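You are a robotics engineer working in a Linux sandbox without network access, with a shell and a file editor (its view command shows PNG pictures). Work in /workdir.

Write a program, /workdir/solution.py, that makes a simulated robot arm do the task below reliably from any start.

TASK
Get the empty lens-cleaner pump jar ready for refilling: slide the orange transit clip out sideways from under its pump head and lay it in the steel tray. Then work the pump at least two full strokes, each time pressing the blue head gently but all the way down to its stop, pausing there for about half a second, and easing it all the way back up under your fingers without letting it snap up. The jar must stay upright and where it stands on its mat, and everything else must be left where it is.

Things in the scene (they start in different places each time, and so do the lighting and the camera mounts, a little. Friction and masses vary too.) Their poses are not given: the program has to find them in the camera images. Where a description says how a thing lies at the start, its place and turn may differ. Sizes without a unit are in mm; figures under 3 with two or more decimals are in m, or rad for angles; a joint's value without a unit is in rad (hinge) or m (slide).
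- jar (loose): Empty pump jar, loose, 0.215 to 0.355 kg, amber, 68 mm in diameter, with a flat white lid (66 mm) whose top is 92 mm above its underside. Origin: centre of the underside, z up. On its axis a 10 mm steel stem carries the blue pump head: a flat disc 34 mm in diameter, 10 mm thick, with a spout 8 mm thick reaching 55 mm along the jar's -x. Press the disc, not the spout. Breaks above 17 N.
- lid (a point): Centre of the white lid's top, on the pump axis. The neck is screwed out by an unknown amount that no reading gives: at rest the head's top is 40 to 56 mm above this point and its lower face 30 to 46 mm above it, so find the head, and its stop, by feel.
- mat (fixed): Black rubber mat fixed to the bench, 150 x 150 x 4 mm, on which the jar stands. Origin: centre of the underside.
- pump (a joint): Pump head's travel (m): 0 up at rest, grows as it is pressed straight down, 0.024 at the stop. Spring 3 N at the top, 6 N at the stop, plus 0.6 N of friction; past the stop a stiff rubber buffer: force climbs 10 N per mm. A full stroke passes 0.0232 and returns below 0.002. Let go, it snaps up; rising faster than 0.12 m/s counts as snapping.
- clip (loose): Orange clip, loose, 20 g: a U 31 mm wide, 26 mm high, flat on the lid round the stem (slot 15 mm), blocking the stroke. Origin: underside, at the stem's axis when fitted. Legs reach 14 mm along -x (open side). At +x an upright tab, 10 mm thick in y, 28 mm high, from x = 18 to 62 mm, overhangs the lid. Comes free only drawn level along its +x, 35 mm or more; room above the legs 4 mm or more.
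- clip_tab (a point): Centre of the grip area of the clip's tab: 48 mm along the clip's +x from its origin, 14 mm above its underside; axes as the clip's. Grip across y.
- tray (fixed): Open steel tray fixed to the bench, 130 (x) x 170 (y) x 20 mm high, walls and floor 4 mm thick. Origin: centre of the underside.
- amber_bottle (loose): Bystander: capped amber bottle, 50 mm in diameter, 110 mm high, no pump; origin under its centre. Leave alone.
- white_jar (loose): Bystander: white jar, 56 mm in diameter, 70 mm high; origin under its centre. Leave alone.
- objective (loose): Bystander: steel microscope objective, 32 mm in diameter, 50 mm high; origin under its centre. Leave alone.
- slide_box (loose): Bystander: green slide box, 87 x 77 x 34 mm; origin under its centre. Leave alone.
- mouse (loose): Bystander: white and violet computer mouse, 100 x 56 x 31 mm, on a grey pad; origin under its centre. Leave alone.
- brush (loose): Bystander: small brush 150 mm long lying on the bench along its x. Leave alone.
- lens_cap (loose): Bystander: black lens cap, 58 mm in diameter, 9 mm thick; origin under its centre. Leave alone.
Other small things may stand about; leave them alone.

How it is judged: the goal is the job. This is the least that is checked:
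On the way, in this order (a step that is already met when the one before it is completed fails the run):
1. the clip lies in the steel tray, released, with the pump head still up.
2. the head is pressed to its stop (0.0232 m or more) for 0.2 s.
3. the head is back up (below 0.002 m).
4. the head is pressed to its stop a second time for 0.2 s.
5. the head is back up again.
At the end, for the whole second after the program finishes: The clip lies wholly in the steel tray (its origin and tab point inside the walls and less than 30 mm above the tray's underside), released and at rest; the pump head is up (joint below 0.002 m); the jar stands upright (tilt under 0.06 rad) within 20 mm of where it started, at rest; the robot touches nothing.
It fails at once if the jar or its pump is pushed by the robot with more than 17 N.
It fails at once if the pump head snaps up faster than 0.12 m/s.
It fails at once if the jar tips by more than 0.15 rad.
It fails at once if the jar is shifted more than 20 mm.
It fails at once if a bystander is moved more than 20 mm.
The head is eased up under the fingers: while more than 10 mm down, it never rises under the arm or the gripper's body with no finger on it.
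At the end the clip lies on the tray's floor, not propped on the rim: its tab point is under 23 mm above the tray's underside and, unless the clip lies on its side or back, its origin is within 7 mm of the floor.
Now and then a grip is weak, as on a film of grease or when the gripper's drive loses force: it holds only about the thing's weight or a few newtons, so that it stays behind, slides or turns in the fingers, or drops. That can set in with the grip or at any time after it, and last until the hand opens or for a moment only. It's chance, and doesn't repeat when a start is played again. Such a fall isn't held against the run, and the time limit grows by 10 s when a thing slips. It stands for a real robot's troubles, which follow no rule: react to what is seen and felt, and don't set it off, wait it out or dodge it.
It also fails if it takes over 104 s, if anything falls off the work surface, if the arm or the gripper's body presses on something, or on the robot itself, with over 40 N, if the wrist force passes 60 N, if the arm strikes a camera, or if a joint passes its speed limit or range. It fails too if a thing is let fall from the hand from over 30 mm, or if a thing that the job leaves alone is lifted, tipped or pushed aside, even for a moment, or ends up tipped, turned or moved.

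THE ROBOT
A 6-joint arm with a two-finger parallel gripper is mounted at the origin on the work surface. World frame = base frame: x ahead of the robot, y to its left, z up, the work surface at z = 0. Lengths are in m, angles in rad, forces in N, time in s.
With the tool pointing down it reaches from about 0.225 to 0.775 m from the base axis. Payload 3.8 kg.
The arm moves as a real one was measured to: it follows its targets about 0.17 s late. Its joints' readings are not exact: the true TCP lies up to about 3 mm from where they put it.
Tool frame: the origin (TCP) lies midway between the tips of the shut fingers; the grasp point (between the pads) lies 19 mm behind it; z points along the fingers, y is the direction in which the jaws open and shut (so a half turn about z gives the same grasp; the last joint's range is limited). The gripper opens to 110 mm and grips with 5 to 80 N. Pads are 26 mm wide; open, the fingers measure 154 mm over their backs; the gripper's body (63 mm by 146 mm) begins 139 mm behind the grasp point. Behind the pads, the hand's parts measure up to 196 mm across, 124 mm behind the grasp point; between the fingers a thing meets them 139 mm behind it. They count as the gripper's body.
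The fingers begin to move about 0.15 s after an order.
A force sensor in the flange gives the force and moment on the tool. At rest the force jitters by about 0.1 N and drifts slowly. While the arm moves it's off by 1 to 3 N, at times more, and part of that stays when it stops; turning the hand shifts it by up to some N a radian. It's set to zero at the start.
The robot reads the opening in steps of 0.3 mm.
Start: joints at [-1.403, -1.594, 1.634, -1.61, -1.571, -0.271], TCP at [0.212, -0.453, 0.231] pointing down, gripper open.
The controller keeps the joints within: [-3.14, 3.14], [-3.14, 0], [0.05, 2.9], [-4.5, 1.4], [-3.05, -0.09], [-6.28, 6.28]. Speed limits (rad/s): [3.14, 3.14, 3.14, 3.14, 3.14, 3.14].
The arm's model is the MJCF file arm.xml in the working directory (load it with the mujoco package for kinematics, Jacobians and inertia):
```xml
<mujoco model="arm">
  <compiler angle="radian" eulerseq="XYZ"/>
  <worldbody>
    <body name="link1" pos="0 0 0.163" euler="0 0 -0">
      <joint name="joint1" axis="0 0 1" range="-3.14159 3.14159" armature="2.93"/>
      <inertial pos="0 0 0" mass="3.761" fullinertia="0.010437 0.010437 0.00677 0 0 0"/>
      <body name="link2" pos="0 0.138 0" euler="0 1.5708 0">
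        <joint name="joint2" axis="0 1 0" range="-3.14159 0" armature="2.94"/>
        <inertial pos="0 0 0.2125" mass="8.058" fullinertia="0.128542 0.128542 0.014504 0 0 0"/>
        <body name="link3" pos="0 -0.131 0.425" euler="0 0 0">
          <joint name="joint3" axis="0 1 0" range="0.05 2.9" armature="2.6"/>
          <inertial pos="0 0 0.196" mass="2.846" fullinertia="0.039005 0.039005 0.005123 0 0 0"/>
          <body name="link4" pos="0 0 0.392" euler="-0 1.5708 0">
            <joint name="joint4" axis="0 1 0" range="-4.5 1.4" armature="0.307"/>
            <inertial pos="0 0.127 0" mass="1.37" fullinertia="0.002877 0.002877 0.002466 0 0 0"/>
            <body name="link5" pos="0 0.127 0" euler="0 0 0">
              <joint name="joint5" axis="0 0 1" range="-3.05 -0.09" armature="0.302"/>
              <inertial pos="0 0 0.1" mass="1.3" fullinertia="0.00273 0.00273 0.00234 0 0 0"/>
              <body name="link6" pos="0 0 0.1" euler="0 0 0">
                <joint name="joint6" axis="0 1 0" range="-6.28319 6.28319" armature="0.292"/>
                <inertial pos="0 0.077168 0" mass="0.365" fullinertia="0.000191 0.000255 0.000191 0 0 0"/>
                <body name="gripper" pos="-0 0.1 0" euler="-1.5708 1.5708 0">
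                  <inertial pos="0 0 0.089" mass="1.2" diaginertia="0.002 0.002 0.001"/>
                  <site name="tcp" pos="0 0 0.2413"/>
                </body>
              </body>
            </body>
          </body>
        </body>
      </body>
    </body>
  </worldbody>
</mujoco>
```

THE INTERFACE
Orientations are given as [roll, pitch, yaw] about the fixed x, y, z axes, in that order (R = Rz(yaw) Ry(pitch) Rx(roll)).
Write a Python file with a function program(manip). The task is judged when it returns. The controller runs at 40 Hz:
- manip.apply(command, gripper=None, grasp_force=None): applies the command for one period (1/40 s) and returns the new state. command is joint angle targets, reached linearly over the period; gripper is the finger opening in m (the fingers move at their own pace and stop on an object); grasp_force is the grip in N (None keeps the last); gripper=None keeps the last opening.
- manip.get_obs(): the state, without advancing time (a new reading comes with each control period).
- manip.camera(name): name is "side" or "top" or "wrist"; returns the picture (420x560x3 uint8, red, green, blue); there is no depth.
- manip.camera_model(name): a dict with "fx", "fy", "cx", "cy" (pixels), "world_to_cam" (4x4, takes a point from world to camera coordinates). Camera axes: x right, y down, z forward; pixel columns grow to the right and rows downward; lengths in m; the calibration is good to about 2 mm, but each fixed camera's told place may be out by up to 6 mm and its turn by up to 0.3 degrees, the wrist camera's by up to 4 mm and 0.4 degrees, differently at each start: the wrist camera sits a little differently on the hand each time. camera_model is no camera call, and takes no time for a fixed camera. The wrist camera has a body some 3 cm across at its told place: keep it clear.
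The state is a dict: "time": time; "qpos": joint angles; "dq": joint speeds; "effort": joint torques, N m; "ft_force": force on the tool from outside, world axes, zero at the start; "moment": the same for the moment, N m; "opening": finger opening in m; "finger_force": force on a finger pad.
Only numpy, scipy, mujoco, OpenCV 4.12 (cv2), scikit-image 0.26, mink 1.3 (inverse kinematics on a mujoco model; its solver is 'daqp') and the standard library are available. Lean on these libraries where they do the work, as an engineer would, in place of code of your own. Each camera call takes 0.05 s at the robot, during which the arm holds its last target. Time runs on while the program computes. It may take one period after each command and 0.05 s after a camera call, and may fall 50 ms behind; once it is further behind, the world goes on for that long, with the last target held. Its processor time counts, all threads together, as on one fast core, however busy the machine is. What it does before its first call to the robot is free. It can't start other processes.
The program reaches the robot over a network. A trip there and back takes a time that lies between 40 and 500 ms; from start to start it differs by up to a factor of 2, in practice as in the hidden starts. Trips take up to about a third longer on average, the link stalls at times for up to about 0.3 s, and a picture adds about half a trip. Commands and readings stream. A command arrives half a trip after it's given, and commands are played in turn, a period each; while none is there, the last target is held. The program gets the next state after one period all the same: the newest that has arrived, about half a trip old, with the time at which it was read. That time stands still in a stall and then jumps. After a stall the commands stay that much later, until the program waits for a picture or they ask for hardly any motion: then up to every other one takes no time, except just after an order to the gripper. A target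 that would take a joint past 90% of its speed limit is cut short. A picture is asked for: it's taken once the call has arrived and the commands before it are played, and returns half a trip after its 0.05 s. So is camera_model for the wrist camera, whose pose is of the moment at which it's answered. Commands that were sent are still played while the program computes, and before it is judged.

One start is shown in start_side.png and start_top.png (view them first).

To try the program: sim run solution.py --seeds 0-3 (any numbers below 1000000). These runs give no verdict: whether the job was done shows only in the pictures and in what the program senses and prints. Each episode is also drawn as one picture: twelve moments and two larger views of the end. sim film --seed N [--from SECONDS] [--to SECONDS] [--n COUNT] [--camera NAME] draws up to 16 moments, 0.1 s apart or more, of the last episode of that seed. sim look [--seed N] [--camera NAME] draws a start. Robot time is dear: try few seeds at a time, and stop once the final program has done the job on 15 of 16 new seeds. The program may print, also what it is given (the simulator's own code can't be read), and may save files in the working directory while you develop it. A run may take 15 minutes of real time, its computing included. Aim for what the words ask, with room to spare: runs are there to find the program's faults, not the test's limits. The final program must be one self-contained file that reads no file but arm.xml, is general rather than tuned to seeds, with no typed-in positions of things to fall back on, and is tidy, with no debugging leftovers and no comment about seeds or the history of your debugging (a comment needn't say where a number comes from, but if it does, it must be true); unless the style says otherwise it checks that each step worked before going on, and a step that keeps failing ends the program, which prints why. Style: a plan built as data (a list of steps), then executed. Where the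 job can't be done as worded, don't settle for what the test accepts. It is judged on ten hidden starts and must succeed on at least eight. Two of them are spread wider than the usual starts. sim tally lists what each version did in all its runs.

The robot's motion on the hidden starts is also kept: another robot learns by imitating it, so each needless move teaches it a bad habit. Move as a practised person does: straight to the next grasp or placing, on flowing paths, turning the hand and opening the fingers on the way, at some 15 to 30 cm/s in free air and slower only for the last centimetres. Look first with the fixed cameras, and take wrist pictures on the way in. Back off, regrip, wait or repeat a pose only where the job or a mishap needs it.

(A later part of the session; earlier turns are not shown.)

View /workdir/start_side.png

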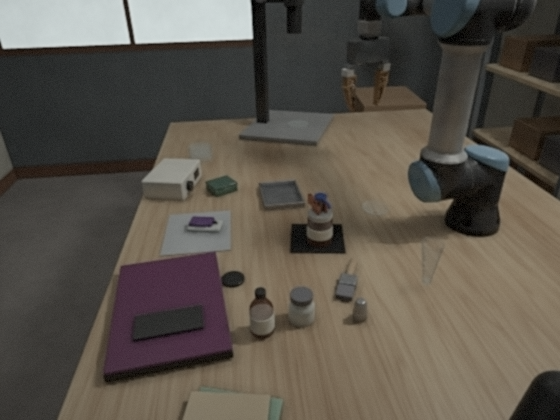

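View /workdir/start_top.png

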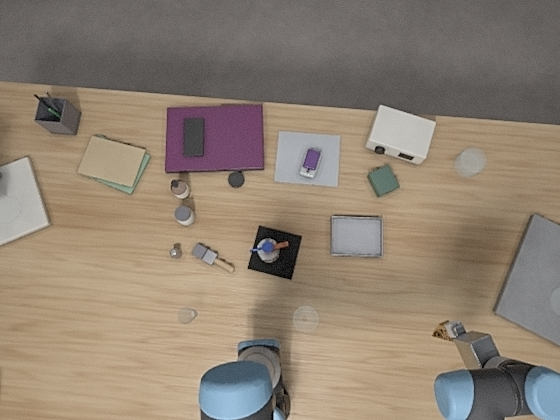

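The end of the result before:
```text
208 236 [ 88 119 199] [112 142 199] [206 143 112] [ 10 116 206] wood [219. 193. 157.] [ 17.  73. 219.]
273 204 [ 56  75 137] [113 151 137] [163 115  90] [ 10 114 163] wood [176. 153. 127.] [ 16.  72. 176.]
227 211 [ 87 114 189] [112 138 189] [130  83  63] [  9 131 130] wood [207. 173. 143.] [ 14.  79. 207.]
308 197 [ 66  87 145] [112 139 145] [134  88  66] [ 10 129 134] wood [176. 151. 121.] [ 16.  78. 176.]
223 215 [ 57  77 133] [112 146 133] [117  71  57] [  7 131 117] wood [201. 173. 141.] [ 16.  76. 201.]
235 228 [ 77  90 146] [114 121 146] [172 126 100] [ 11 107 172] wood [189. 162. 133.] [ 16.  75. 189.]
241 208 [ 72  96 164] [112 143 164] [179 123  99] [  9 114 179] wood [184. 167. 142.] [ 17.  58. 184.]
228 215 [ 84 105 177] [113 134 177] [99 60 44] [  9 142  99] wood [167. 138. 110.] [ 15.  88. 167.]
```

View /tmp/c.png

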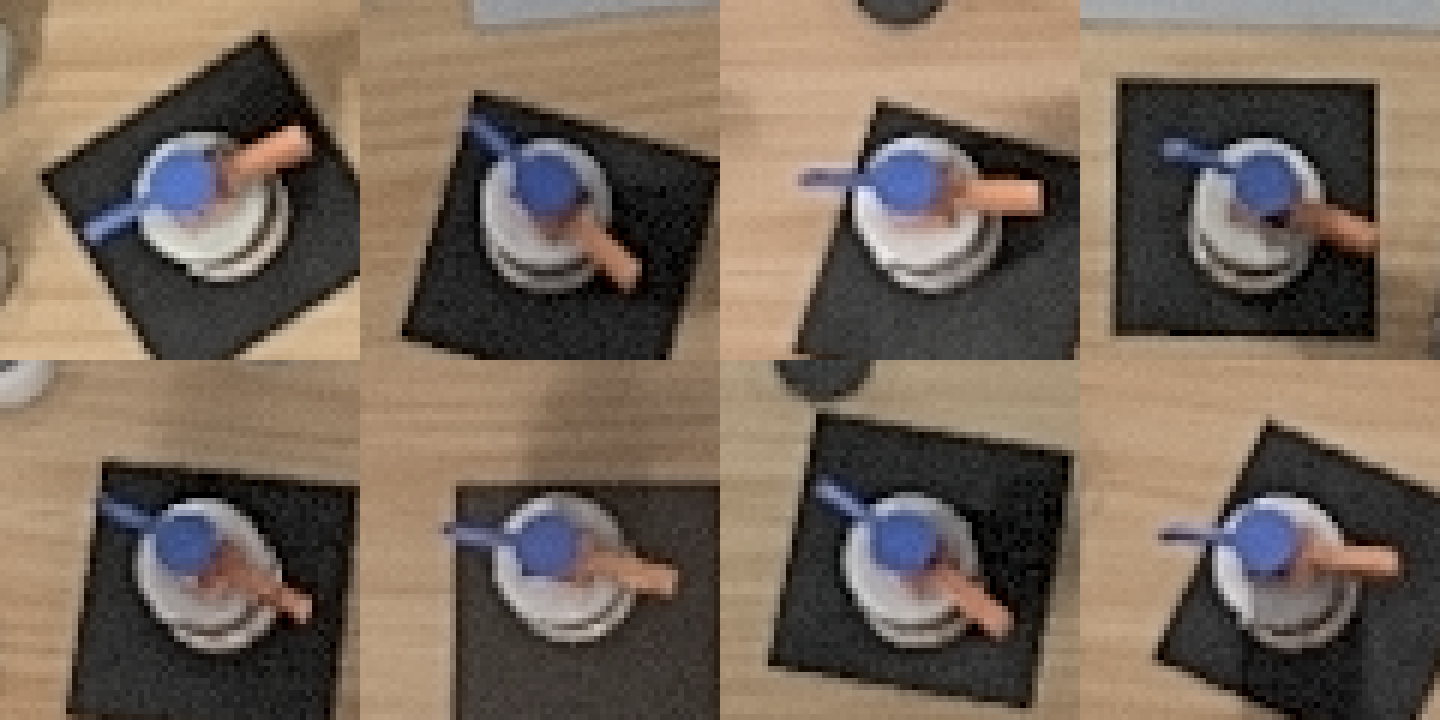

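```bash
cd /workdir; cat > dev/base.py <<'E'
import cv2, mink, mujoco, numpy as np
from scipy.spatial.transform import Rotation
cv2.setNumThreads(1)
DT=1/40
LID_Z=0.096
class View:
    def __init__(s,image,model,cam_to_world=None):
        s.image=image
        s.K=np.array([[model['fx'],0,model['cx']],[0,model['fy'],model['cy']],[0,0,1]])
        s.T=np.linalg.inv(model['world_to_cam']) if cam_to_world is None else cam_to_world
    def project(s,p):
        c=(np.asarray(p)-s.T[:3,3])@s.T[:3,:3]@s.K.T
        return c[...,:2]/c[...,2:]
    def on_plane(s,px,z):
        px=np.asarray(px,float)
        ray=np.concatenate([px,np.ones_like(px[...,:1])],-1)@np.linalg.inv(s.K).T@s.T[:3,:3].T
        return s.T[:3,3]+ray*((z-s.T[2,3])/ray[...,2:])
    def sample(s,p,img=None):
        uv=s.project(p).astype(np.float32)
        return cv2.remap(s.image if img is None else img,uv[...,0],uv[...,1],cv2.INTER_LINEAR)
def grid(c,half,step,z):
    a=np.arange(-half,half+step/2,step)
    x,y=np.meshgrid(c[0]+a,c[1]+a)
    return np.dstack([x,y,np.full_like(x,z)])
def blueness(im):
    r,g,b=np.moveaxis(im.astype(np.float32),-1,0)
    return (b-g-1.5*np.maximum(r-g,0))/(b+25)
def orangeness(im):
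    r,g,b=np.moveaxis(im.astype(np.float32),-1,0)
    return (r-g-0.5*np.abs(g-b))/(r+25)
def find_jar(top):
    G=grid((0.45,0),0.5,0.003,0.144)
    im=top.sample(G)
    b=np.clip(blueness(im),0,0.35)
    rr=np.hypot(*np.mgrid[-11:12,-11:12])*0.003
    disc=(rr<0.016);ring=(rr>0.023)&(rr<0.033)
    sc=cv2.filter2D(b,-1,disc/disc.sum()-ring/ring.sum())
    i=np.unravel_index(sc.argmax(),sc.shape)
    c=G[i]
    ang=np.radians(np.arange(0,360,2));r=np.arange(0.024,0.054,0.002)
    d=np.stack([np.cos(ang),np.sin(ang),0*ang],-1)[:,None]*r[None,:,None]
    s=blueness(top.sample(c-d)).clip(0).mean(1)+orangeness(top.sample(c*[1,1,0]+[0,0,0.12]+d)).clip(0).mean(1)
    return c[:2],ang[s.argmax()],sc.max(),s.max()
def find_tray(top):
    step=0.005
    G=grid((0.45,0),0.55,step,0.015)
    im=top.sample(G,cv2.GaussianBlur(top.image,(0,0),0.8)).astype(np.float32)
    r,g,b=np.moveaxis(im,-1,0)
    grey=np.clip((0.2-np.abs(r-b)/(r+1))/0.08,0,1)*(np.abs(g-(r+b)/2)<0.08*g)*(g>0.35*np.median(g))
    grey=grey.astype(np.float32)
    y,x=np.mgrid[-26:27,-26:27]*step
    best=[]
    for a in np.radians(np.arange(0,180,7.5)):
        u=np.abs(x*np.cos(a)+y*np.sin(a))-0.065;v=np.abs(-x*np.sin(a)+y*np.cos(a))-0.085
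        d=np.maximum(u,v)
        ins=(d<0)&(d>-0.02);core=d<=-0.02;ring=(d>0.003)&(d<0.018)
        sc=cv2.filter2D(grey,-1,(0.6*ins/ins.sum()+0.4*core/core.sum()-ring/ring.sum()).astype(np.float32))
        i=np.unravel_index(sc.argmax(),sc.shape);best.append((sc[i],a,G[i][:2],sc))
    s,a,c,_=max(best,key=lambda t:t[0])
    M=np.max([t[3] for t in best],0);M[np.linalg.norm(G[...,:2]-c,axis=-1)<0.1]=0
    return c,a,s,M.max()
class Arm:
    def __init__(s):
        s.m=mujoco.MjModel.from_xml_path('arm.xml');s.d=mujoco.MjData(s.m)
        s.cfg=mink.Configuration(s.m)
        s.task=mink.FrameTask('tcp','site',1.0,0.3)
    def fk(s,q):
        s.d.qpos[:]=q;mujoco.mj_kinematics(s.m,s.d)
        T=np.eye(4);T[:3,:3]=s.d.site_xmat[0].reshape(3,3);T[:3,3]=s.d.site_xpos[0];return T
    def ik(s,pose,q):
        R=Rotation.from_euler('xyz',[np.pi,0,pose[3]]).as_matrix()
        s.task.set_target(mink.SE3.from_rotation_and_translation(mink.SO3.from_matrix(R),np.array(pose[:3])))
        s.cfg.update(q)
        for _ in range(3):
            s.cfg.integrate_inplace(mink.solve_ik(s.cfg,[s.task],1.0,'daqp',damping=1e-8),1.0)
        return s.cfg.q.copy()
class Robot:
    def __init__(s,manip,arm):
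        s.manip=manip;s.arm=arm;s.obs=manip.get_obs();s.q=np.array(s.obs['qpos'])
        T=arm.fk(s.q);s.pose=np.r_[T[:3,3],np.arctan2(T[1,0],T[0,0])];s.log=[]
    def step(s,pose,**k):
        s.q=s.arm.ik(pose,s.q);s.pose=np.array(pose);s.obs=s.manip.apply(s.q,**k)
        s.log.append((s.pose,s.obs))
    def hold(s,t,**k):
        for _ in range(round(t/DT)): s.step(s.pose,**k)
    def move(s,legs,blend=0.45,**k):
        pts=[s.pose];ts=[0]
        for p,v in legs:
            p=np.array(p,float);ts.append(ts[-1]+max(np.linalg.norm(p[:3]-pts[-1][:3])/v,abs(p[3]-pts[-1][3])/1.5,1e-3));pts.append(p)
        w=np.hanning(round(blend/DT)+2)[1:-1];w/=w.sum()
        t=np.arange(-len(w)+2,int(ts[-1]/DT)+len(w)+1)*DT
        P=np.stack([np.convolve(np.interp(t,ts,c),w,'valid') for c in np.array(pts).T],1)
        for p in P: s.step(p,**k)
E
cat > dev/t1.py <<'E'
exec(open('dev/base.py').read())
import pickle,glob,time
for f in sorted(glob.glob('dev/p0_*')):
    D=pickle.load(open(f,'rb'));v=View(D['top'],D['top_m']);t=time.time()
    print(find_jar(v),'\n   ',find_tray(v),time.time()-t)
a=Arm();q=D['obs']['qpos'];t=time.time()
for i in range(100): q=a.ik([0.212+i*.002,-0.453,0.231,2.0],q)
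print((time.time()-t)/100,a.fk(q))
E
python dev/t1.py
```

```text
(array([0.49 , 0.223]), np.float64(5.340707511102648), np.float32(0.2605404), np.float32(0.43992567)) 
    (array([ 0.555, -0.21 ]), np.float64(2.8797932657906435), np.float32(0.9423613), np.float32(0.6789678)) 0.21189212799072266
(array([0.586, 0.01 ]), np.float64(3.7699111843077517), np.float32(0.26760352), np.float32(0.4105184)) 
    (array([ 0.485, -0.37 ]), np.float64(0.2617993877991494), np.float32(0.93024), np.float32(0.6291266)) 0.15290594100952148
(array([0.562, 0.145]), np.float64(4.852015320544236), np.float32(0.28145653), np.float32(0.2603339)) 
    (array([ 0.515, -0.35 ]), np.float64(0.2617993877991494), np.float32(0.96118206), np.float32(0.565193)) 0.16168761253356934
(array([ 0.586, -0.068]), np.float64(4.223696789826278), np.float32(0.25307962), np.float32(0.40446287)) 
    (array([ 0.515, -0.26 ]), np.float64(3.0106929596902186), np.float32(0.9348107), np.float32(0.58918023)) 0.18779230117797852
(array([0.529, 0.178]), np.float64(4.258603374866164), np.float32(0.23605269), np.float32(0.36959922)) 
    (array([ 0.525, -0.175]), np.float64(0.2617993877991494), np.float32(0.9401567), np.float32(0.6356091)) 0.1915881633758545
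(array([0.508, 0.121]), np.float64(4.50294947014537), np.float32(0.24813005), np.float32(0.27407336)) 
    (array([ 0.46, -0.2 ]), np.float64(2.8797932657906435), np.float32(0.9463194), np.float32(0.5991501)) 0.19695019721984863
(array([0.559, 0.112]), np.float64(3.9095375244672983), np.float32(0.26055175), np.float32(0.39081252)) 
    (array([ 0.535, -0.165]), np.float64(0.0), np.float32(0.95178664), np.float32(0.5919013)) 0.2025156021118164
(array([0.523, 0.166]), np.float64(4.9218284906240095), np.float32(0.28327483), np.float32(0.24350049)) 
    (array([ 0.5 , -0.31]), np.float64(0.39269908169872414), np.float32(0.92248064), np.float32(0.5051621)) 0.17632842063903809
0.0024262428283691405 [[-4.16146837e-01  9.09297427e-01  1.62930380e-12  4.10000000e-01]
 [ 9.09297427e-01  4.16146837e-01 -3.32038547e-12 -4.53000000e-01]
 [-3.69724758e-12  9.97538464e-14 -1.00000000e+00  2.31000000e-01]
 [ 0.00000000e+00  0.00000000e+00  0.00000000e+00  1.00000000e+00]]
```

```bash
cd /workdir; cat dev/base.py > dev/probe1.py; cat >> dev/probe1.py <<'E'
import pickle,time
def program(manip):
    arm=Arm();R=Robot(manip,arm);D={}
    D['top']=manip.camera('top');D['top_m']=manip.camera_model('top')
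    D['w0']=manip.camera('wrist');D['w0_m']=manip.camera_model('wrist');D['q0']=manip.get_obs()['qpos']
    c,yaw,*_=find_jar(View(D['top'],D['top_m']))
    ex=np.array([np.cos(yaw),np.sin(yaw)])
    D['c']=c;D['yaw']=yaw
    R.move([([*(c+0.048*ex),0.17,yaw],0.28)],blend=0.6,gripper=0.04)
    R.hold(0.25)
    D['w1']=manip.camera('wrist');D['q1']=manip.get_obs()['qpos'];D['w1_m']=manip.camera_model('wrist');D['p1']=R.pose
    D['log']=R.log
    print(R.obs['time'],R.q)
    pickle.dump(D,open(f'/workdir/dev/p1_{c[0]:.3f}_{c[1]:.3f}.pkl','wb'))
E
sim run dev/probe1.py --seeds 0-5; python -c "
import pickle,glob,cv2,numpy as np
ims=[pickle.load(open(f,'rb')) for f in sorted(glob.glob('dev/p1_*'))]
t=[d['w1'][...,::-1] for d in ims]
cv2.imwrite('/tmp/s.png',np.vstack([np.hstack(t[i:i+3]) for i in (0,3)]))
t=[cv2.resize(d['w1'][50:250,220:400,::-1],None,fx=3,fy=3,interpolation=cv2.INTER_CUBIC) for d in ims]
cv2.imwrite('/tmp/z.png',np.vstack([np.hstack(t[i:i+3]) for i in (0,3)]))
"
```

View /tmp/s.png

View /tmp/z.png

```text
seed 0: ran (6.11 s)
  peaks (forces smoothed over 0.04 s; joint_speed as a share of its limit): {'wrist_N': 1.23, 'joint_speed': 0.22}
  printed:
    4.0833 [-0.06464462 -1.39223834  1.57162108 -1.75019    -1.57079558 -1.77507096]
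seed 1: ran (5.77 s)
  peaks (forces smoothed over 0.04 s; joint_speed as a share of its limit): {'wrist_N': 1.17, 'joint_speed': 0.27}
  printed:
    3.975 [ 0.09533801 -1.45660693  1.64634252 -1.76054243 -1.57079446 -2.10378052]
seed 2: ran (5.3 s)
  peaks (forces smoothed over 0.04 s; joint_speed as a share of its limit): {'wrist_N': 1.16, 'joint_speed': 0.2}
  printed:
    3.475 [-0.28054893 -1.46257265  1.65303916 -1.76127308 -1.57079858 -0.90887113]
seed 3: ran (5.07 s)
  peaks (forces smoothed over 0.04 s; joint_speed as a share of its limit): {'wrist_N': 1.18, 'joint_speed': 0.23}
  printed:
    3.2333 [-0.42899814 -1.39889633  1.5795582  -1.75146921 -1.57079655 -1.51110595]
seed 4: ran (5.95 s)
  peaks (forces smoothed over 0.04 s; joint_speed as a share of its limit): {'wrist_N': 1.19, 'joint_speed': 0.23}
  printed:
    3.8917 [ 1.68883084e-03 -1.51516834e+00  1.71038922e+00 -1.76602785e+00
     -1.57079794e+00 -1.11532556e+00]
seed 5: ran (5.77 s)
  peaks (forces smoothed over 0.04 s; joint_speed as a share of its limit): {'wrist_N': 1.19, 'joint_speed': 0.22}
  printed:
    3.9083 [-0.10657466 -1.50365329  1.69809335 -1.76524655 -1.57079868 -0.8745232 ]
seed 0 drawn, picture: /workdir/pics/film_14_0.png
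seed 1 drawn, picture: /workdir/pics/film_14_1.png
seed 2 drawn, picture: /workdir/pics/film_14_2.png
seed 3 drawn, picture: /workdir/pics/film_14_3.png
seed 4 drawn, picture: /workdir/pics/film_14_4.png
seed 5 drawn, picture: /workdir/pics/film_14_5.png
6 run
```

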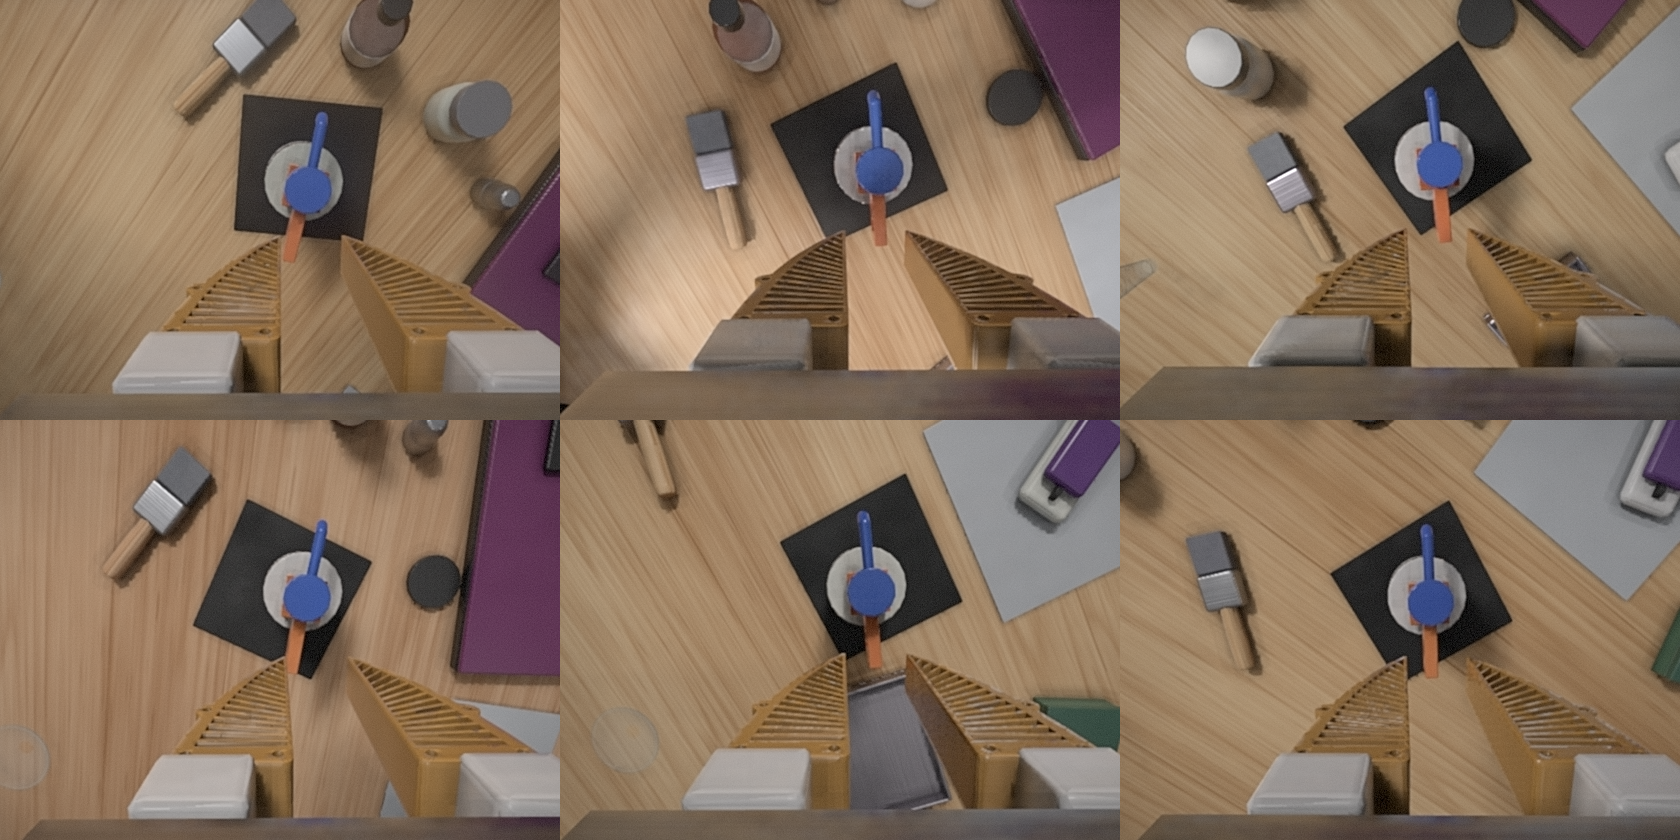

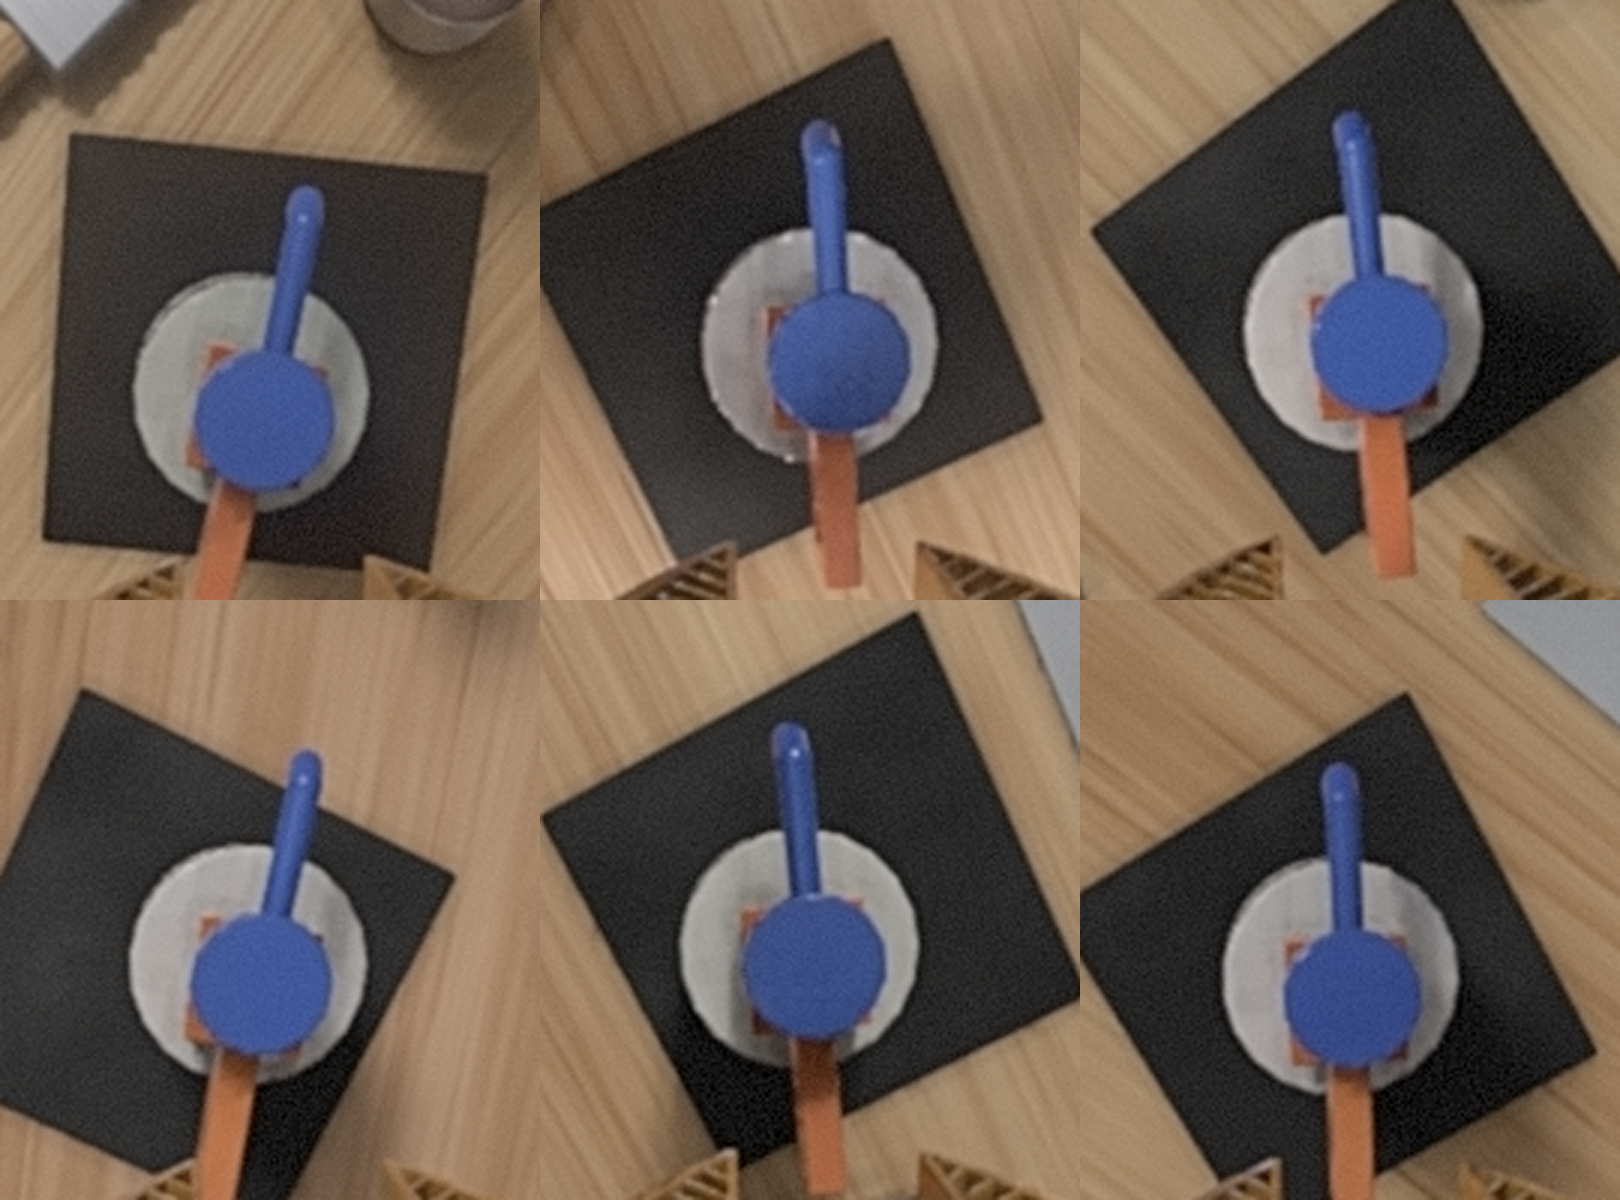

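```bash
cd /workdir; cat > dev/t2.py <<'E'
exec(open('dev/base.py').read())
import pickle,glob,time
np.set_printoptions(precision=2,suppress=True,linewidth=200)
ims=[pickle.load(open(f,'rb'))['wrist'] for f in sorted(glob.glob('dev/p0_*'))]
rows=[]
for im in ims:
    f=cv2.GaussianBlur(im,(0,0),0.7).astype(float)+1
    s=(f[...,0]-f[...,2])/f[...,0]
    c=np.hstack([im[215:295,200:255],im[215:295,380:435]])[...,::-1]
    g=np.hstack([s[215:295,200:255],s[215:295,380:435]])
    rows.append(np.hstack([c,np.dstack([(g*320).clip(0,255).astype(np.uint8)]*3)]))
    p=s[246:262].mean(0)
    print(p[222:240]);print(p[393:411])
cv2.imwrite('/tmp/z.png',cv2.resize(np.hstack([np.vstack(rows[:4]),np.vstack(rows[4:])]),None,fx=3.5,fy=3.5,interpolation=cv2.INTER_NEAREST))
ims=[pickle.load(open(f,'rb'))['w1'] for f in sorted(glob.glob('dev/p1_*'))]
t=[]
for im in ims:
    r,g,b=np.moveaxis(im.astype(float),-1,0)
    t.append(((r-2*g+b)*(r>b)*3+80).clip(0,255).astype(np.uint8))
cv2.imwrite('/tmp/s.png',np.vstack([np.hstack(t[i:i+3]) for i in (0,3)]))
E
python dev/t2.py
```

View /tmp/z.png

View /tmp/s.png

```text
[0.47 0.47 0.47 0.47 0.44 0.39 0.35 0.34 0.34 0.33 0.33 0.33 0.33 0.33 0.33 0.33 0.33 0.33]
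[0.34 0.38 0.45 0.49 0.49 0.48 0.47 0.47 0.48 0.48 0.48 0.48 0.48 0.48 0.49 0.49 0.49 0.49]
[0.51 0.47 0.46 0.47 0.47 0.47 0.46 0.46 0.46 0.46 0.43 0.38 0.36 0.35 0.35 0.35 0.34 0.33]
[0.38 0.38 0.39 0.39 0.41 0.43 0.47 0.51 0.54 0.55 0.55 0.55 0.56 0.56 0.56 0.56 0.56 0.56]
[0.53 0.5  0.5  0.5  0.5  0.5  0.49 0.48 0.48 0.47 0.44 0.4  0.38 0.38 0.38 0.38 0.37 0.37]
[0.36 0.36 0.35 0.35 0.34 0.34 0.37 0.44 0.54 0.58 0.58 0.57 0.57 0.57 0.57 0.57 0.57 0.57]
[0.48 0.47 0.46 0.46 0.45 0.46 0.46 0.45 0.43 0.39 0.36 0.36 0.36 0.36 0.35 0.35 0.34 0.34]
[0.37 0.37 0.37 0.38 0.39 0.42 0.46 0.5  0.53 0.54 0.55 0.55 0.56 0.55 0.55 0.56 0.56 0.56]
[0.46 0.45 0.45 0.45 0.44 0.44 0.44 0.44 0.43 0.42 0.39 0.36 0.34 0.33 0.33 0.33 0.33 0.32]
[0.33 0.33 0.33 0.36 0.43 0.5  0.51 0.51 0.5  0.5  0.5  0.5  0.5  0.5  0.5  0.5  0.5  0.5 ]
[0.48 0.47 0.47 0.47 0.45 0.44 0.44 0.43 0.43 0.41 0.37 0.34 0.33 0.33 0.33 0.33 0.33 0.33]
[0.28 0.29 0.29 0.29 0.29 0.29 0.29 0.3  0.34 0.44 0.52 0.53 0.53 0.52 0.53 0.53 0.52 0.52]
[0.5  0.49 0.49 0.48 0.48 0.48 0.48 0.48 0.48 0.47 0.45 0.4  0.35 0.34 0.34 0.34 0.34 0.33]
[0.35 0.35 0.35 0.35 0.36 0.39 0.45 0.53 0.56 0.57 0.57 0.57 0.58 0.57 0.57 0.57 0.57 0.58]
[0.51 0.5  0.49 0.48 0.49 0.49 0.48 0.44 0.39 0.36 0.36 0.37 0.38 0.38 0.38 0.38 0.39 0.39]
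[0.36 0.35 0.36 0.37 0.41 0.49 0.55 0.57 0.57 0.57 0.57 0.58 0.58 0.58 0.58 0.58 0.58 0.58]
```

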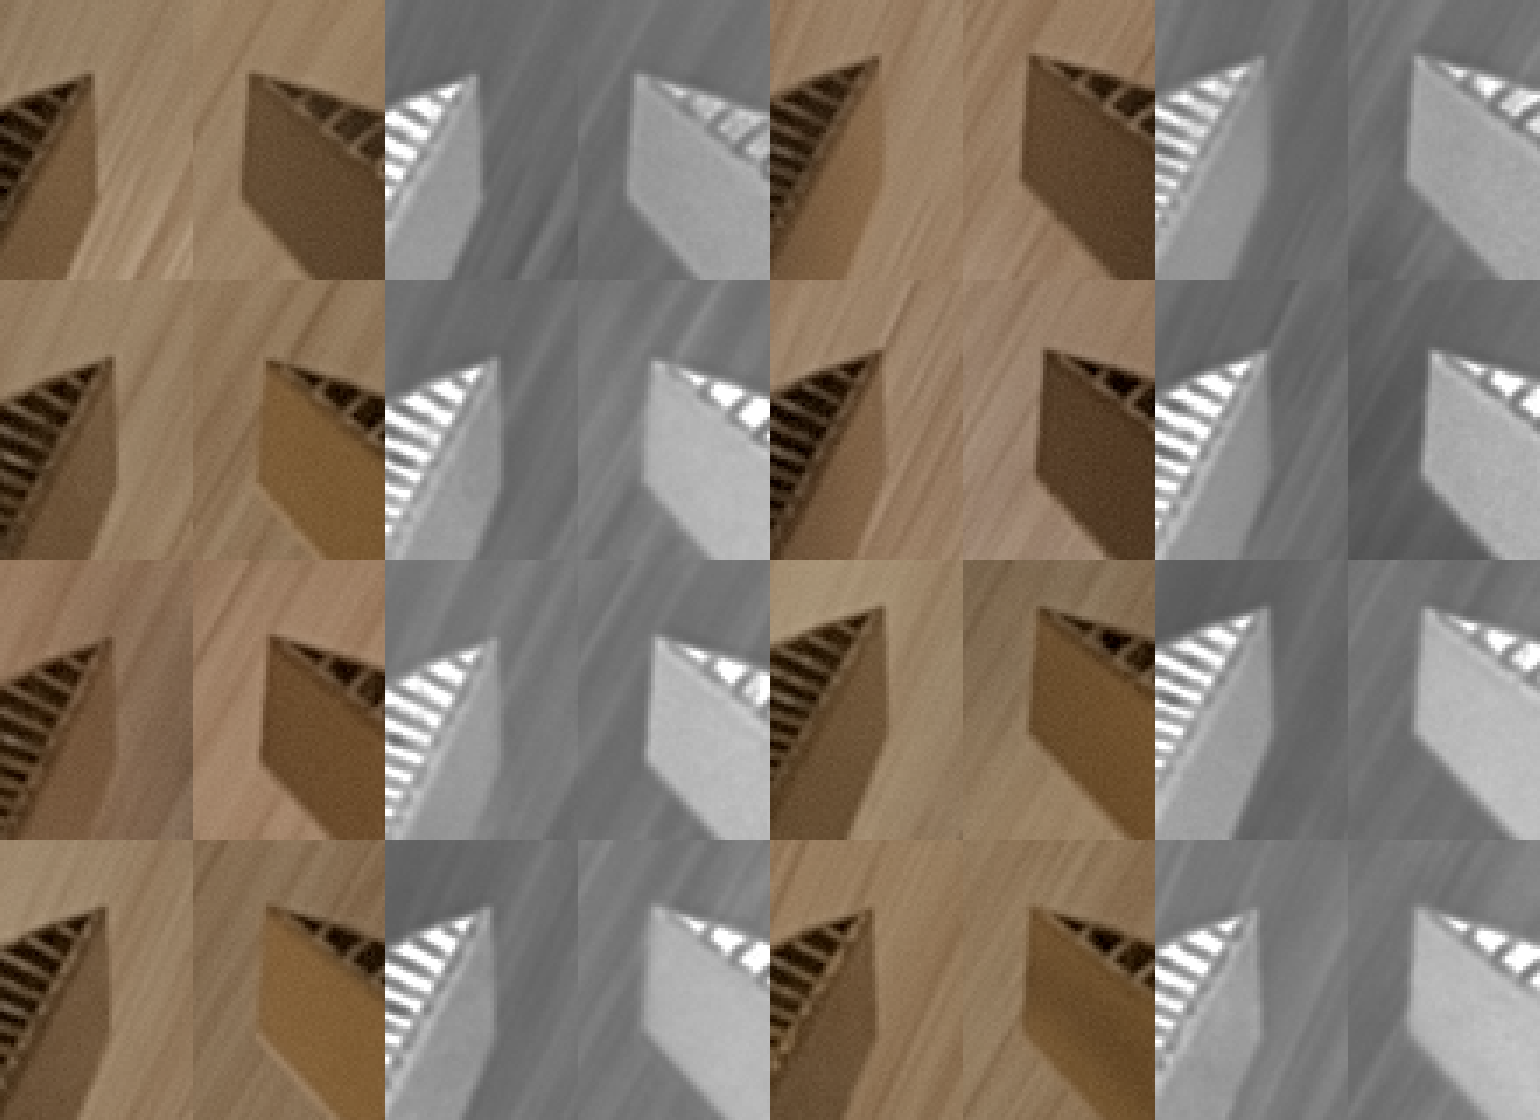

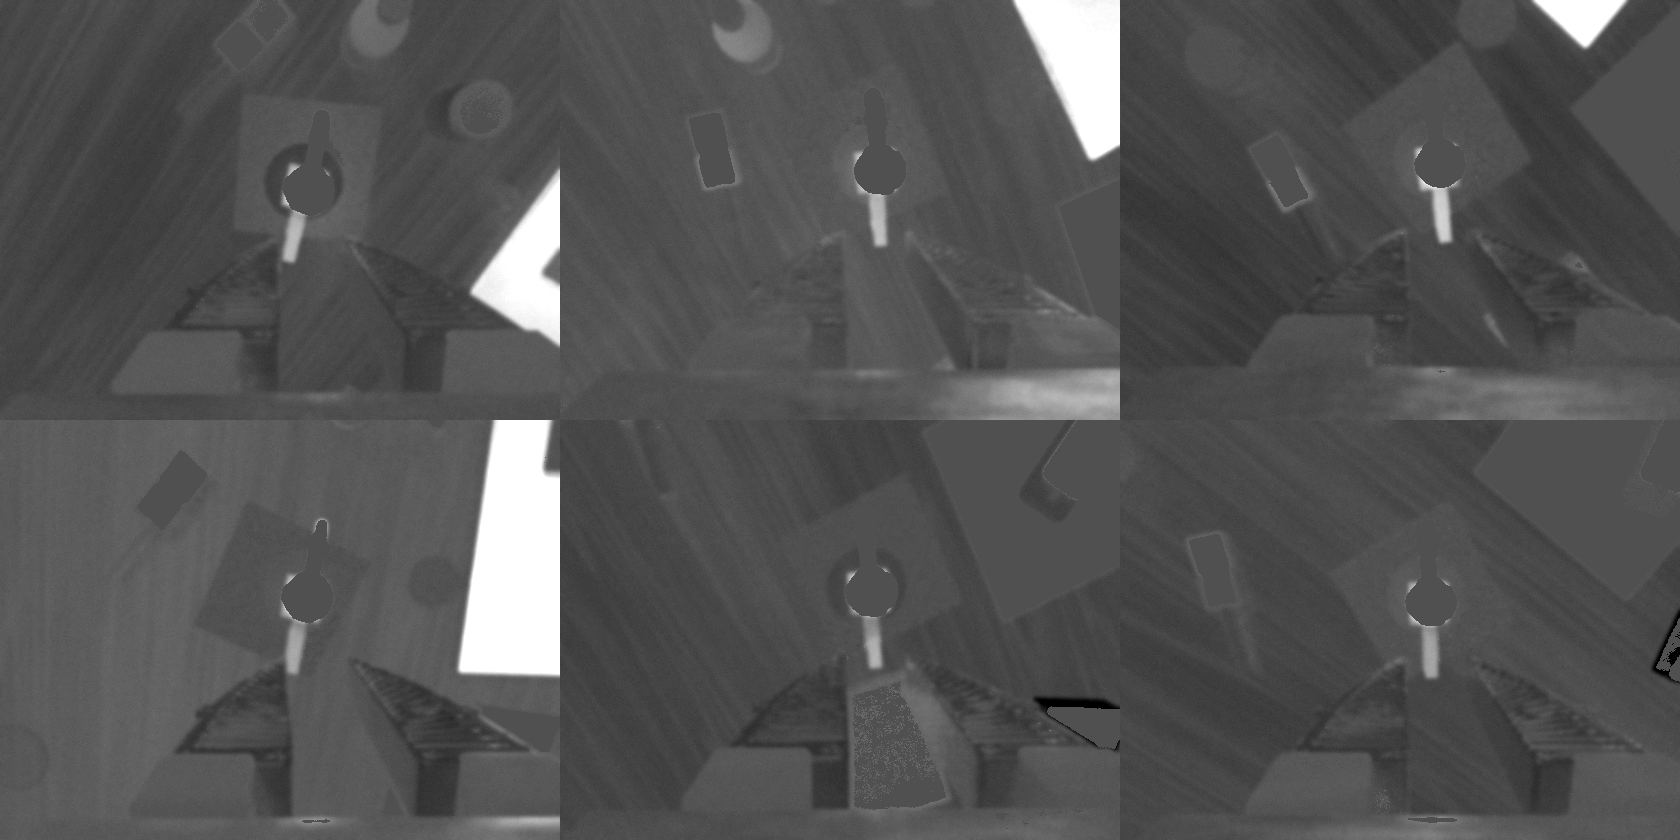

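```bash
cd /workdir; python -c "import matplotlib; print(matplotlib.__version__)"; cat > dev/t3.py <<'E'
exec(open('dev/base.py').read())
import pickle,glob
np.set_printoptions(precision=2,suppress=True,linewidth=200)
a=Arm()
for f in sorted(glob.glob('dev/p1_*'))[:2]:
    D=pickle.load(open(f,'rb'))
    L=D['log']
    for i,(p,o) in enumerate(L):
        if i%8==0 or i>len(L)-22: print(i,round(o['time'],3),(p[:3]-D['p1'][:3])*1e3,(a.fk(o['qpos'])[:3,3]-D['p1'][:3])*1e3,o['ft_force'],round(o['opening'],4))
    print((a.fk(D['q1'])[:3,3]-D['p1'][:3])*1e3, (np.linalg.inv(D['w1_m']['world_to_cam'])@D['w0_m']['world_to_cam']@a.fk(D['q0']))[:3,3]*1e3-D['p1'][:3]*1e3)
E
python dev/t3.py
```

```text
0 0.625 [-305.78 -636.79   61.1 ] [-305.78 -636.8    61.11] [ 0.24  0.17 -0.18] 0.1104
8 0.817 [-303.22 -631.46   60.59] [-305.78 -636.78   61.09] [-0.12  0.16 -0.1 ] 0.1104
16 1.008 [-288.5  -600.81   57.65] [-304.98 -635.1    60.9 ] [-0.8  -0.87  0.55] 0.075
24 1.2 [-265.03 -551.92   52.96] [-297.29 -619.29   59.36] [-0.1  -0.37 -0.23] 0.0409
32 1.417 [-240.88 -501.63   48.13] [-276.71 -577.34   55.51] [ 2.09  0.98 -0.25] 0.0399
40 1.617 [-216.73 -451.34   43.3 ] [-252.96 -528.4    50.88] [ 1.47  5.96 -1.48] 0.0399
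48 1.825 [-192.58 -401.04   38.48] [-229.55 -479.71   46.15] [2.61 4.89 1.77] 0.0399
56 2.017 [-168.43 -350.75   33.65] [-206.56 -432.1    41.54] [ 1.69  5.6  -0.72] 0.0399
64 2.217 [-144.28 -300.46   28.83] [-182.42 -381.94   36.67] [ 3.1   7.07 -1.03] 0.0399
72 2.417 [-120.13 -250.16   24.  ] [-158.29 -331.76   31.79] [1.09 6.91 1.11] 0.0399
80 2.608 [ -95.97 -199.87   19.18] [-135.21 -283.68   27.24] [-0.36  9.77  1.58] 0.0399
88 2.817 [ -71.82 -149.57   14.35] [-110.12 -231.4    22.26] [-2.29  9.4   1.49] 0.0399
96 3.017 [-47.67 -99.28   9.53] [ -86.01 -181.17   17.51] [-2.61 10.18 -0.34] 0.0399
104 3.217 [-23.67 -49.3    4.73] [ -61.9  -130.91   12.76] [-3.55 10.93 -0.91] 0.0399
112 3.417 [ -5.31 -11.05   1.06] [-37.78 -80.65   8.02] [-4.33 10.48  1.15] 0.0399
114 3.475 [-2.86 -5.96  0.57] [-30.85 -66.16   6.63] [-5.5  10.39  0.03] 0.0399
115 3.483 [-1.98 -4.13  0.4 ] [-29.87 -64.12   6.44] [-5.39 10.12 -0.9 ] 0.0399
116 3.508 [-1.31 -2.72  0.26] [-26.99 -58.08   5.86] [-7.99 10.31  0.53] 0.0399
117 3.542 [-0.81 -1.68  0.16] [-23.27 -50.22   5.09] [-8.36  9.58 -1.55] 0.0399
118 3.567 [-0.46 -0.96  0.09] [-20.59 -44.56   4.54] [-7.84  9.56 -1.73] 0.0399
119 3.592 [-0.24 -0.49  0.05] [-18.04 -39.13   4.  ] [-6.73 10.   -1.96] 0.0399
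120 3.617 [-0.11 -0.22  0.02] [-15.64 -34.01   3.49] [-6.18  9.46 -1.55] 0.0399
121 3.642 [-0.04 -0.08  0.01] [-13.41 -29.21   3.  ] [-5.77  9.63 -1.95] 0.0399
122 3.667 [-0.01 -0.02  0.  ] [-11.36 -24.8    2.53] [-7.65 10.36 -0.86] 0.0399
123 3.692 [-0. -0.  0.] [ -9.51 -20.77   2.12] [-7.81  9.43 -1.31] 0.0399
124 3.725 [0. 0. 0.] [ -7.35 -16.07   1.62] [-6.07 10.71 -1.18] 0.0399
125 3.742 [0. 0. 0.] [ -6.41 -14.     1.39] [-6.11 10.21 -0.15] 0.0399
126 3.767 [0. 0. 0.] [ -5.16 -11.25   1.1 ] [-7.11 10.82 -0.98] 0.0399
127 3.792 [0. 0. 0.] [-4.1  -8.93  0.84] [-6.64 10.07 -0.09] 0.0399
128 3.817 [0. 0. 0.] [-3.23 -6.96  0.62] [-6.62  9.9  -0.69] 0.0399
129 3.842 [0. 0. 0.] [-2.51 -5.37  0.46] [-7.69  9.79 -0.36] 0.0399
130 3.875 [0. 0. 0.] [-1.77 -3.74  0.3 ] [-7.87  9.68 -0.48] 0.0399
131 3.883 [0. 0. 0.] [-1.62 -3.41  0.3 ] [-7.62  9.01  0.11] 0.0399
132 3.908 [0. 0. 0.] [-1.23 -2.56  0.23] [-8.35  9.11  0.42] 0.0399
133 3.933 [0. 0. 0.] [-0.93 -1.91  0.15] [-8.09  9.13 -0.31] 0.0399
134 3.975 [0. 0. 0.] [-0.59 -1.17  0.05] [-8.17  8.95 -0.16] 0.0399
[-0.03 -0.04  0.  ] [-0.   -0.01 -0.01]
0 0.708 [-295.52 -587.47   61.1 ] [-295.52 -587.48   61.1 ] [-0.25  0.25 -0.11] 0.1104
8 0.883 [-292.87 -582.2    60.55] [-295.51 -587.48   61.11] [ 0.05  0.19 -0.2 ] 0.1104
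16 1.117 [-277.59 -551.84   57.39] [-295.16 -586.75   61.01] [-0.12 -0.61 -0.03] 0.0905
24 1.275 [-253.24 -503.42   52.36] [-291.22 -578.91   60.12] [-0.02 -1.    0.12] 0.0438
32 1.492 [-228.18 -453.61   47.18] [-273.67 -544.72   56.71] [ 1.86 -0.04 -2.37] 0.0399
40 1.717 [-203.12 -403.8    41.99] [-249.86 -497.98   51.92] [ 0.57 -2.58 -0.01] 0.0399
48 1.883 [-178.07 -353.98   36.81] [-229.2  -457.27   47.7 ] [ 2.87 -1.49  0.59] 0.0399
56 2.1 [-153.01 -304.17   31.63] [-202.03 -403.46   42.05] [ 1.92 -2.43  1.  ] 0.0399
64 2.317 [-127.95 -254.36   26.45] [-174.89 -349.6    36.39] [ 2.12 -0.48  0.55] 0.0399
72 2.517 [-102.89 -204.55   21.27] [-149.84 -299.9    31.22] [ 4.28 -2.19  0.59] 0.0399
80 2.717 [ -77.84 -154.73   16.09] [-124.85 -250.19   26.03] [ 4.57 -1.38 -0.13] 0.0399
88 2.908 [ -52.78 -104.92   10.91] [-100.89 -202.55   21.11] [ 5.96 -0.44  1.48] 0.0399
96 3.1 [-27.78 -55.22   5.74] [ -76.93 -154.89   16.21] [ 5.45 -0.94 -0.07] 0.0399
104 3.308 [ -7.25 -14.41   1.5 ] [ -50.86 -103.05   10.9 ] [ 8.34 -1.32  1.59] 0.0399
107 3.375 [-3.03 -6.03  0.63] [-42.53 -86.45   9.19] [8.77 1.03 0.68] 0.0399
108 3.417 [-2.11 -4.19  0.44] [-37.34 -76.12   8.13] [ 8.82 -0.62 -0.16] 0.0399
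109 3.433 [-1.39 -2.77  0.29] [-35.27 -72.02   7.71] [ 9.68 -0.7  -0.06] 0.0399
110 3.458 [-0.86 -1.72  0.18] [-32.21 -65.89   7.08] [ 9.32 -0.56 -0.74] 0.0399
111 3.483 [-0.5  -0.99  0.1 ] [-29.2  -59.87   6.45] [ 8.43  1.71 -0.42] 0.0399
112 3.517 [-0.26 -0.51  0.05] [-25.29 -52.02   5.63] [6.69 1.02 1.6 ] 0.0399
113 3.542 [-0.12 -0.23  0.02] [-22.47 -46.33   5.04] [ 8.15  1.14 -0.07] 0.0399
114 3.567 [-0.04 -0.08  0.01] [-19.76 -40.87   4.46] [9.28 0.81 0.73] 0.0399
115 3.592 [-0.01 -0.02  0.  ] [-17.21 -35.66   3.89] [8.99 2.29 0.23] 0.0399
116 3.617 [-0. -0.  0.] [-14.81 -30.79   3.37] [ 8.76  2.89 -0.34] 0.0399
117 3.642 [0. 0. 0.] [-12.61 -26.26   2.87] [ 8.31  3.52 -1.8 ] 0.0399
118 3.667 [0. 0. 0.] [-10.62 -22.11   2.41] [ 7.3   1.68 -0.95] 0.0399
119 3.692 [0. 0. 0.] [ -8.82 -18.37   1.99] [ 7.61  1.35 -0.14] 0.0399
120 3.717 [0. 0. 0.] [ -7.23 -15.07   1.61] [9.08 1.96 1.03] 0.0399
121 3.733 [0. 0. 0.] [ -6.28 -13.08   1.4 ] [9.29 1.93 0.98] 0.0399
122 3.758 [0. 0. 0.] [ -5.04 -10.48   1.1 ] [8.09 2.86 0.15] 0.0399
123 3.792 [0. 0. 0.] [-3.69 -7.62  0.77] [8.47 2.56 0.11] 0.0399
124 3.817 [0. 0. 0.] [-2.88 -5.92  0.57] [7.9  1.98 0.59] 0.0399
125 3.85 [0. 0. 0.] [-2.04 -4.12  0.38] [7.93 1.87 0.38] 0.0399
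126 3.867 [0. 0. 0.] [-1.69 -3.43  0.32] [ 8.05  1.77 -0.24] 0.0399
127 3.892 [0. 0. 0.] [-1.29 -2.57  0.27] [ 8.09  1.54 -0.45] 0.0399
[-0.02  0.   -0.01] [0.   0.   0.01]
Traceback (most recent call last):
  File "<string>", line 1, in <module>
    import matplotlib; print(matplotlib.__version__)
    ^^^^^^^^^^^^^^^^^
ModuleNotFoundError: No module named 'matplotlib'
```

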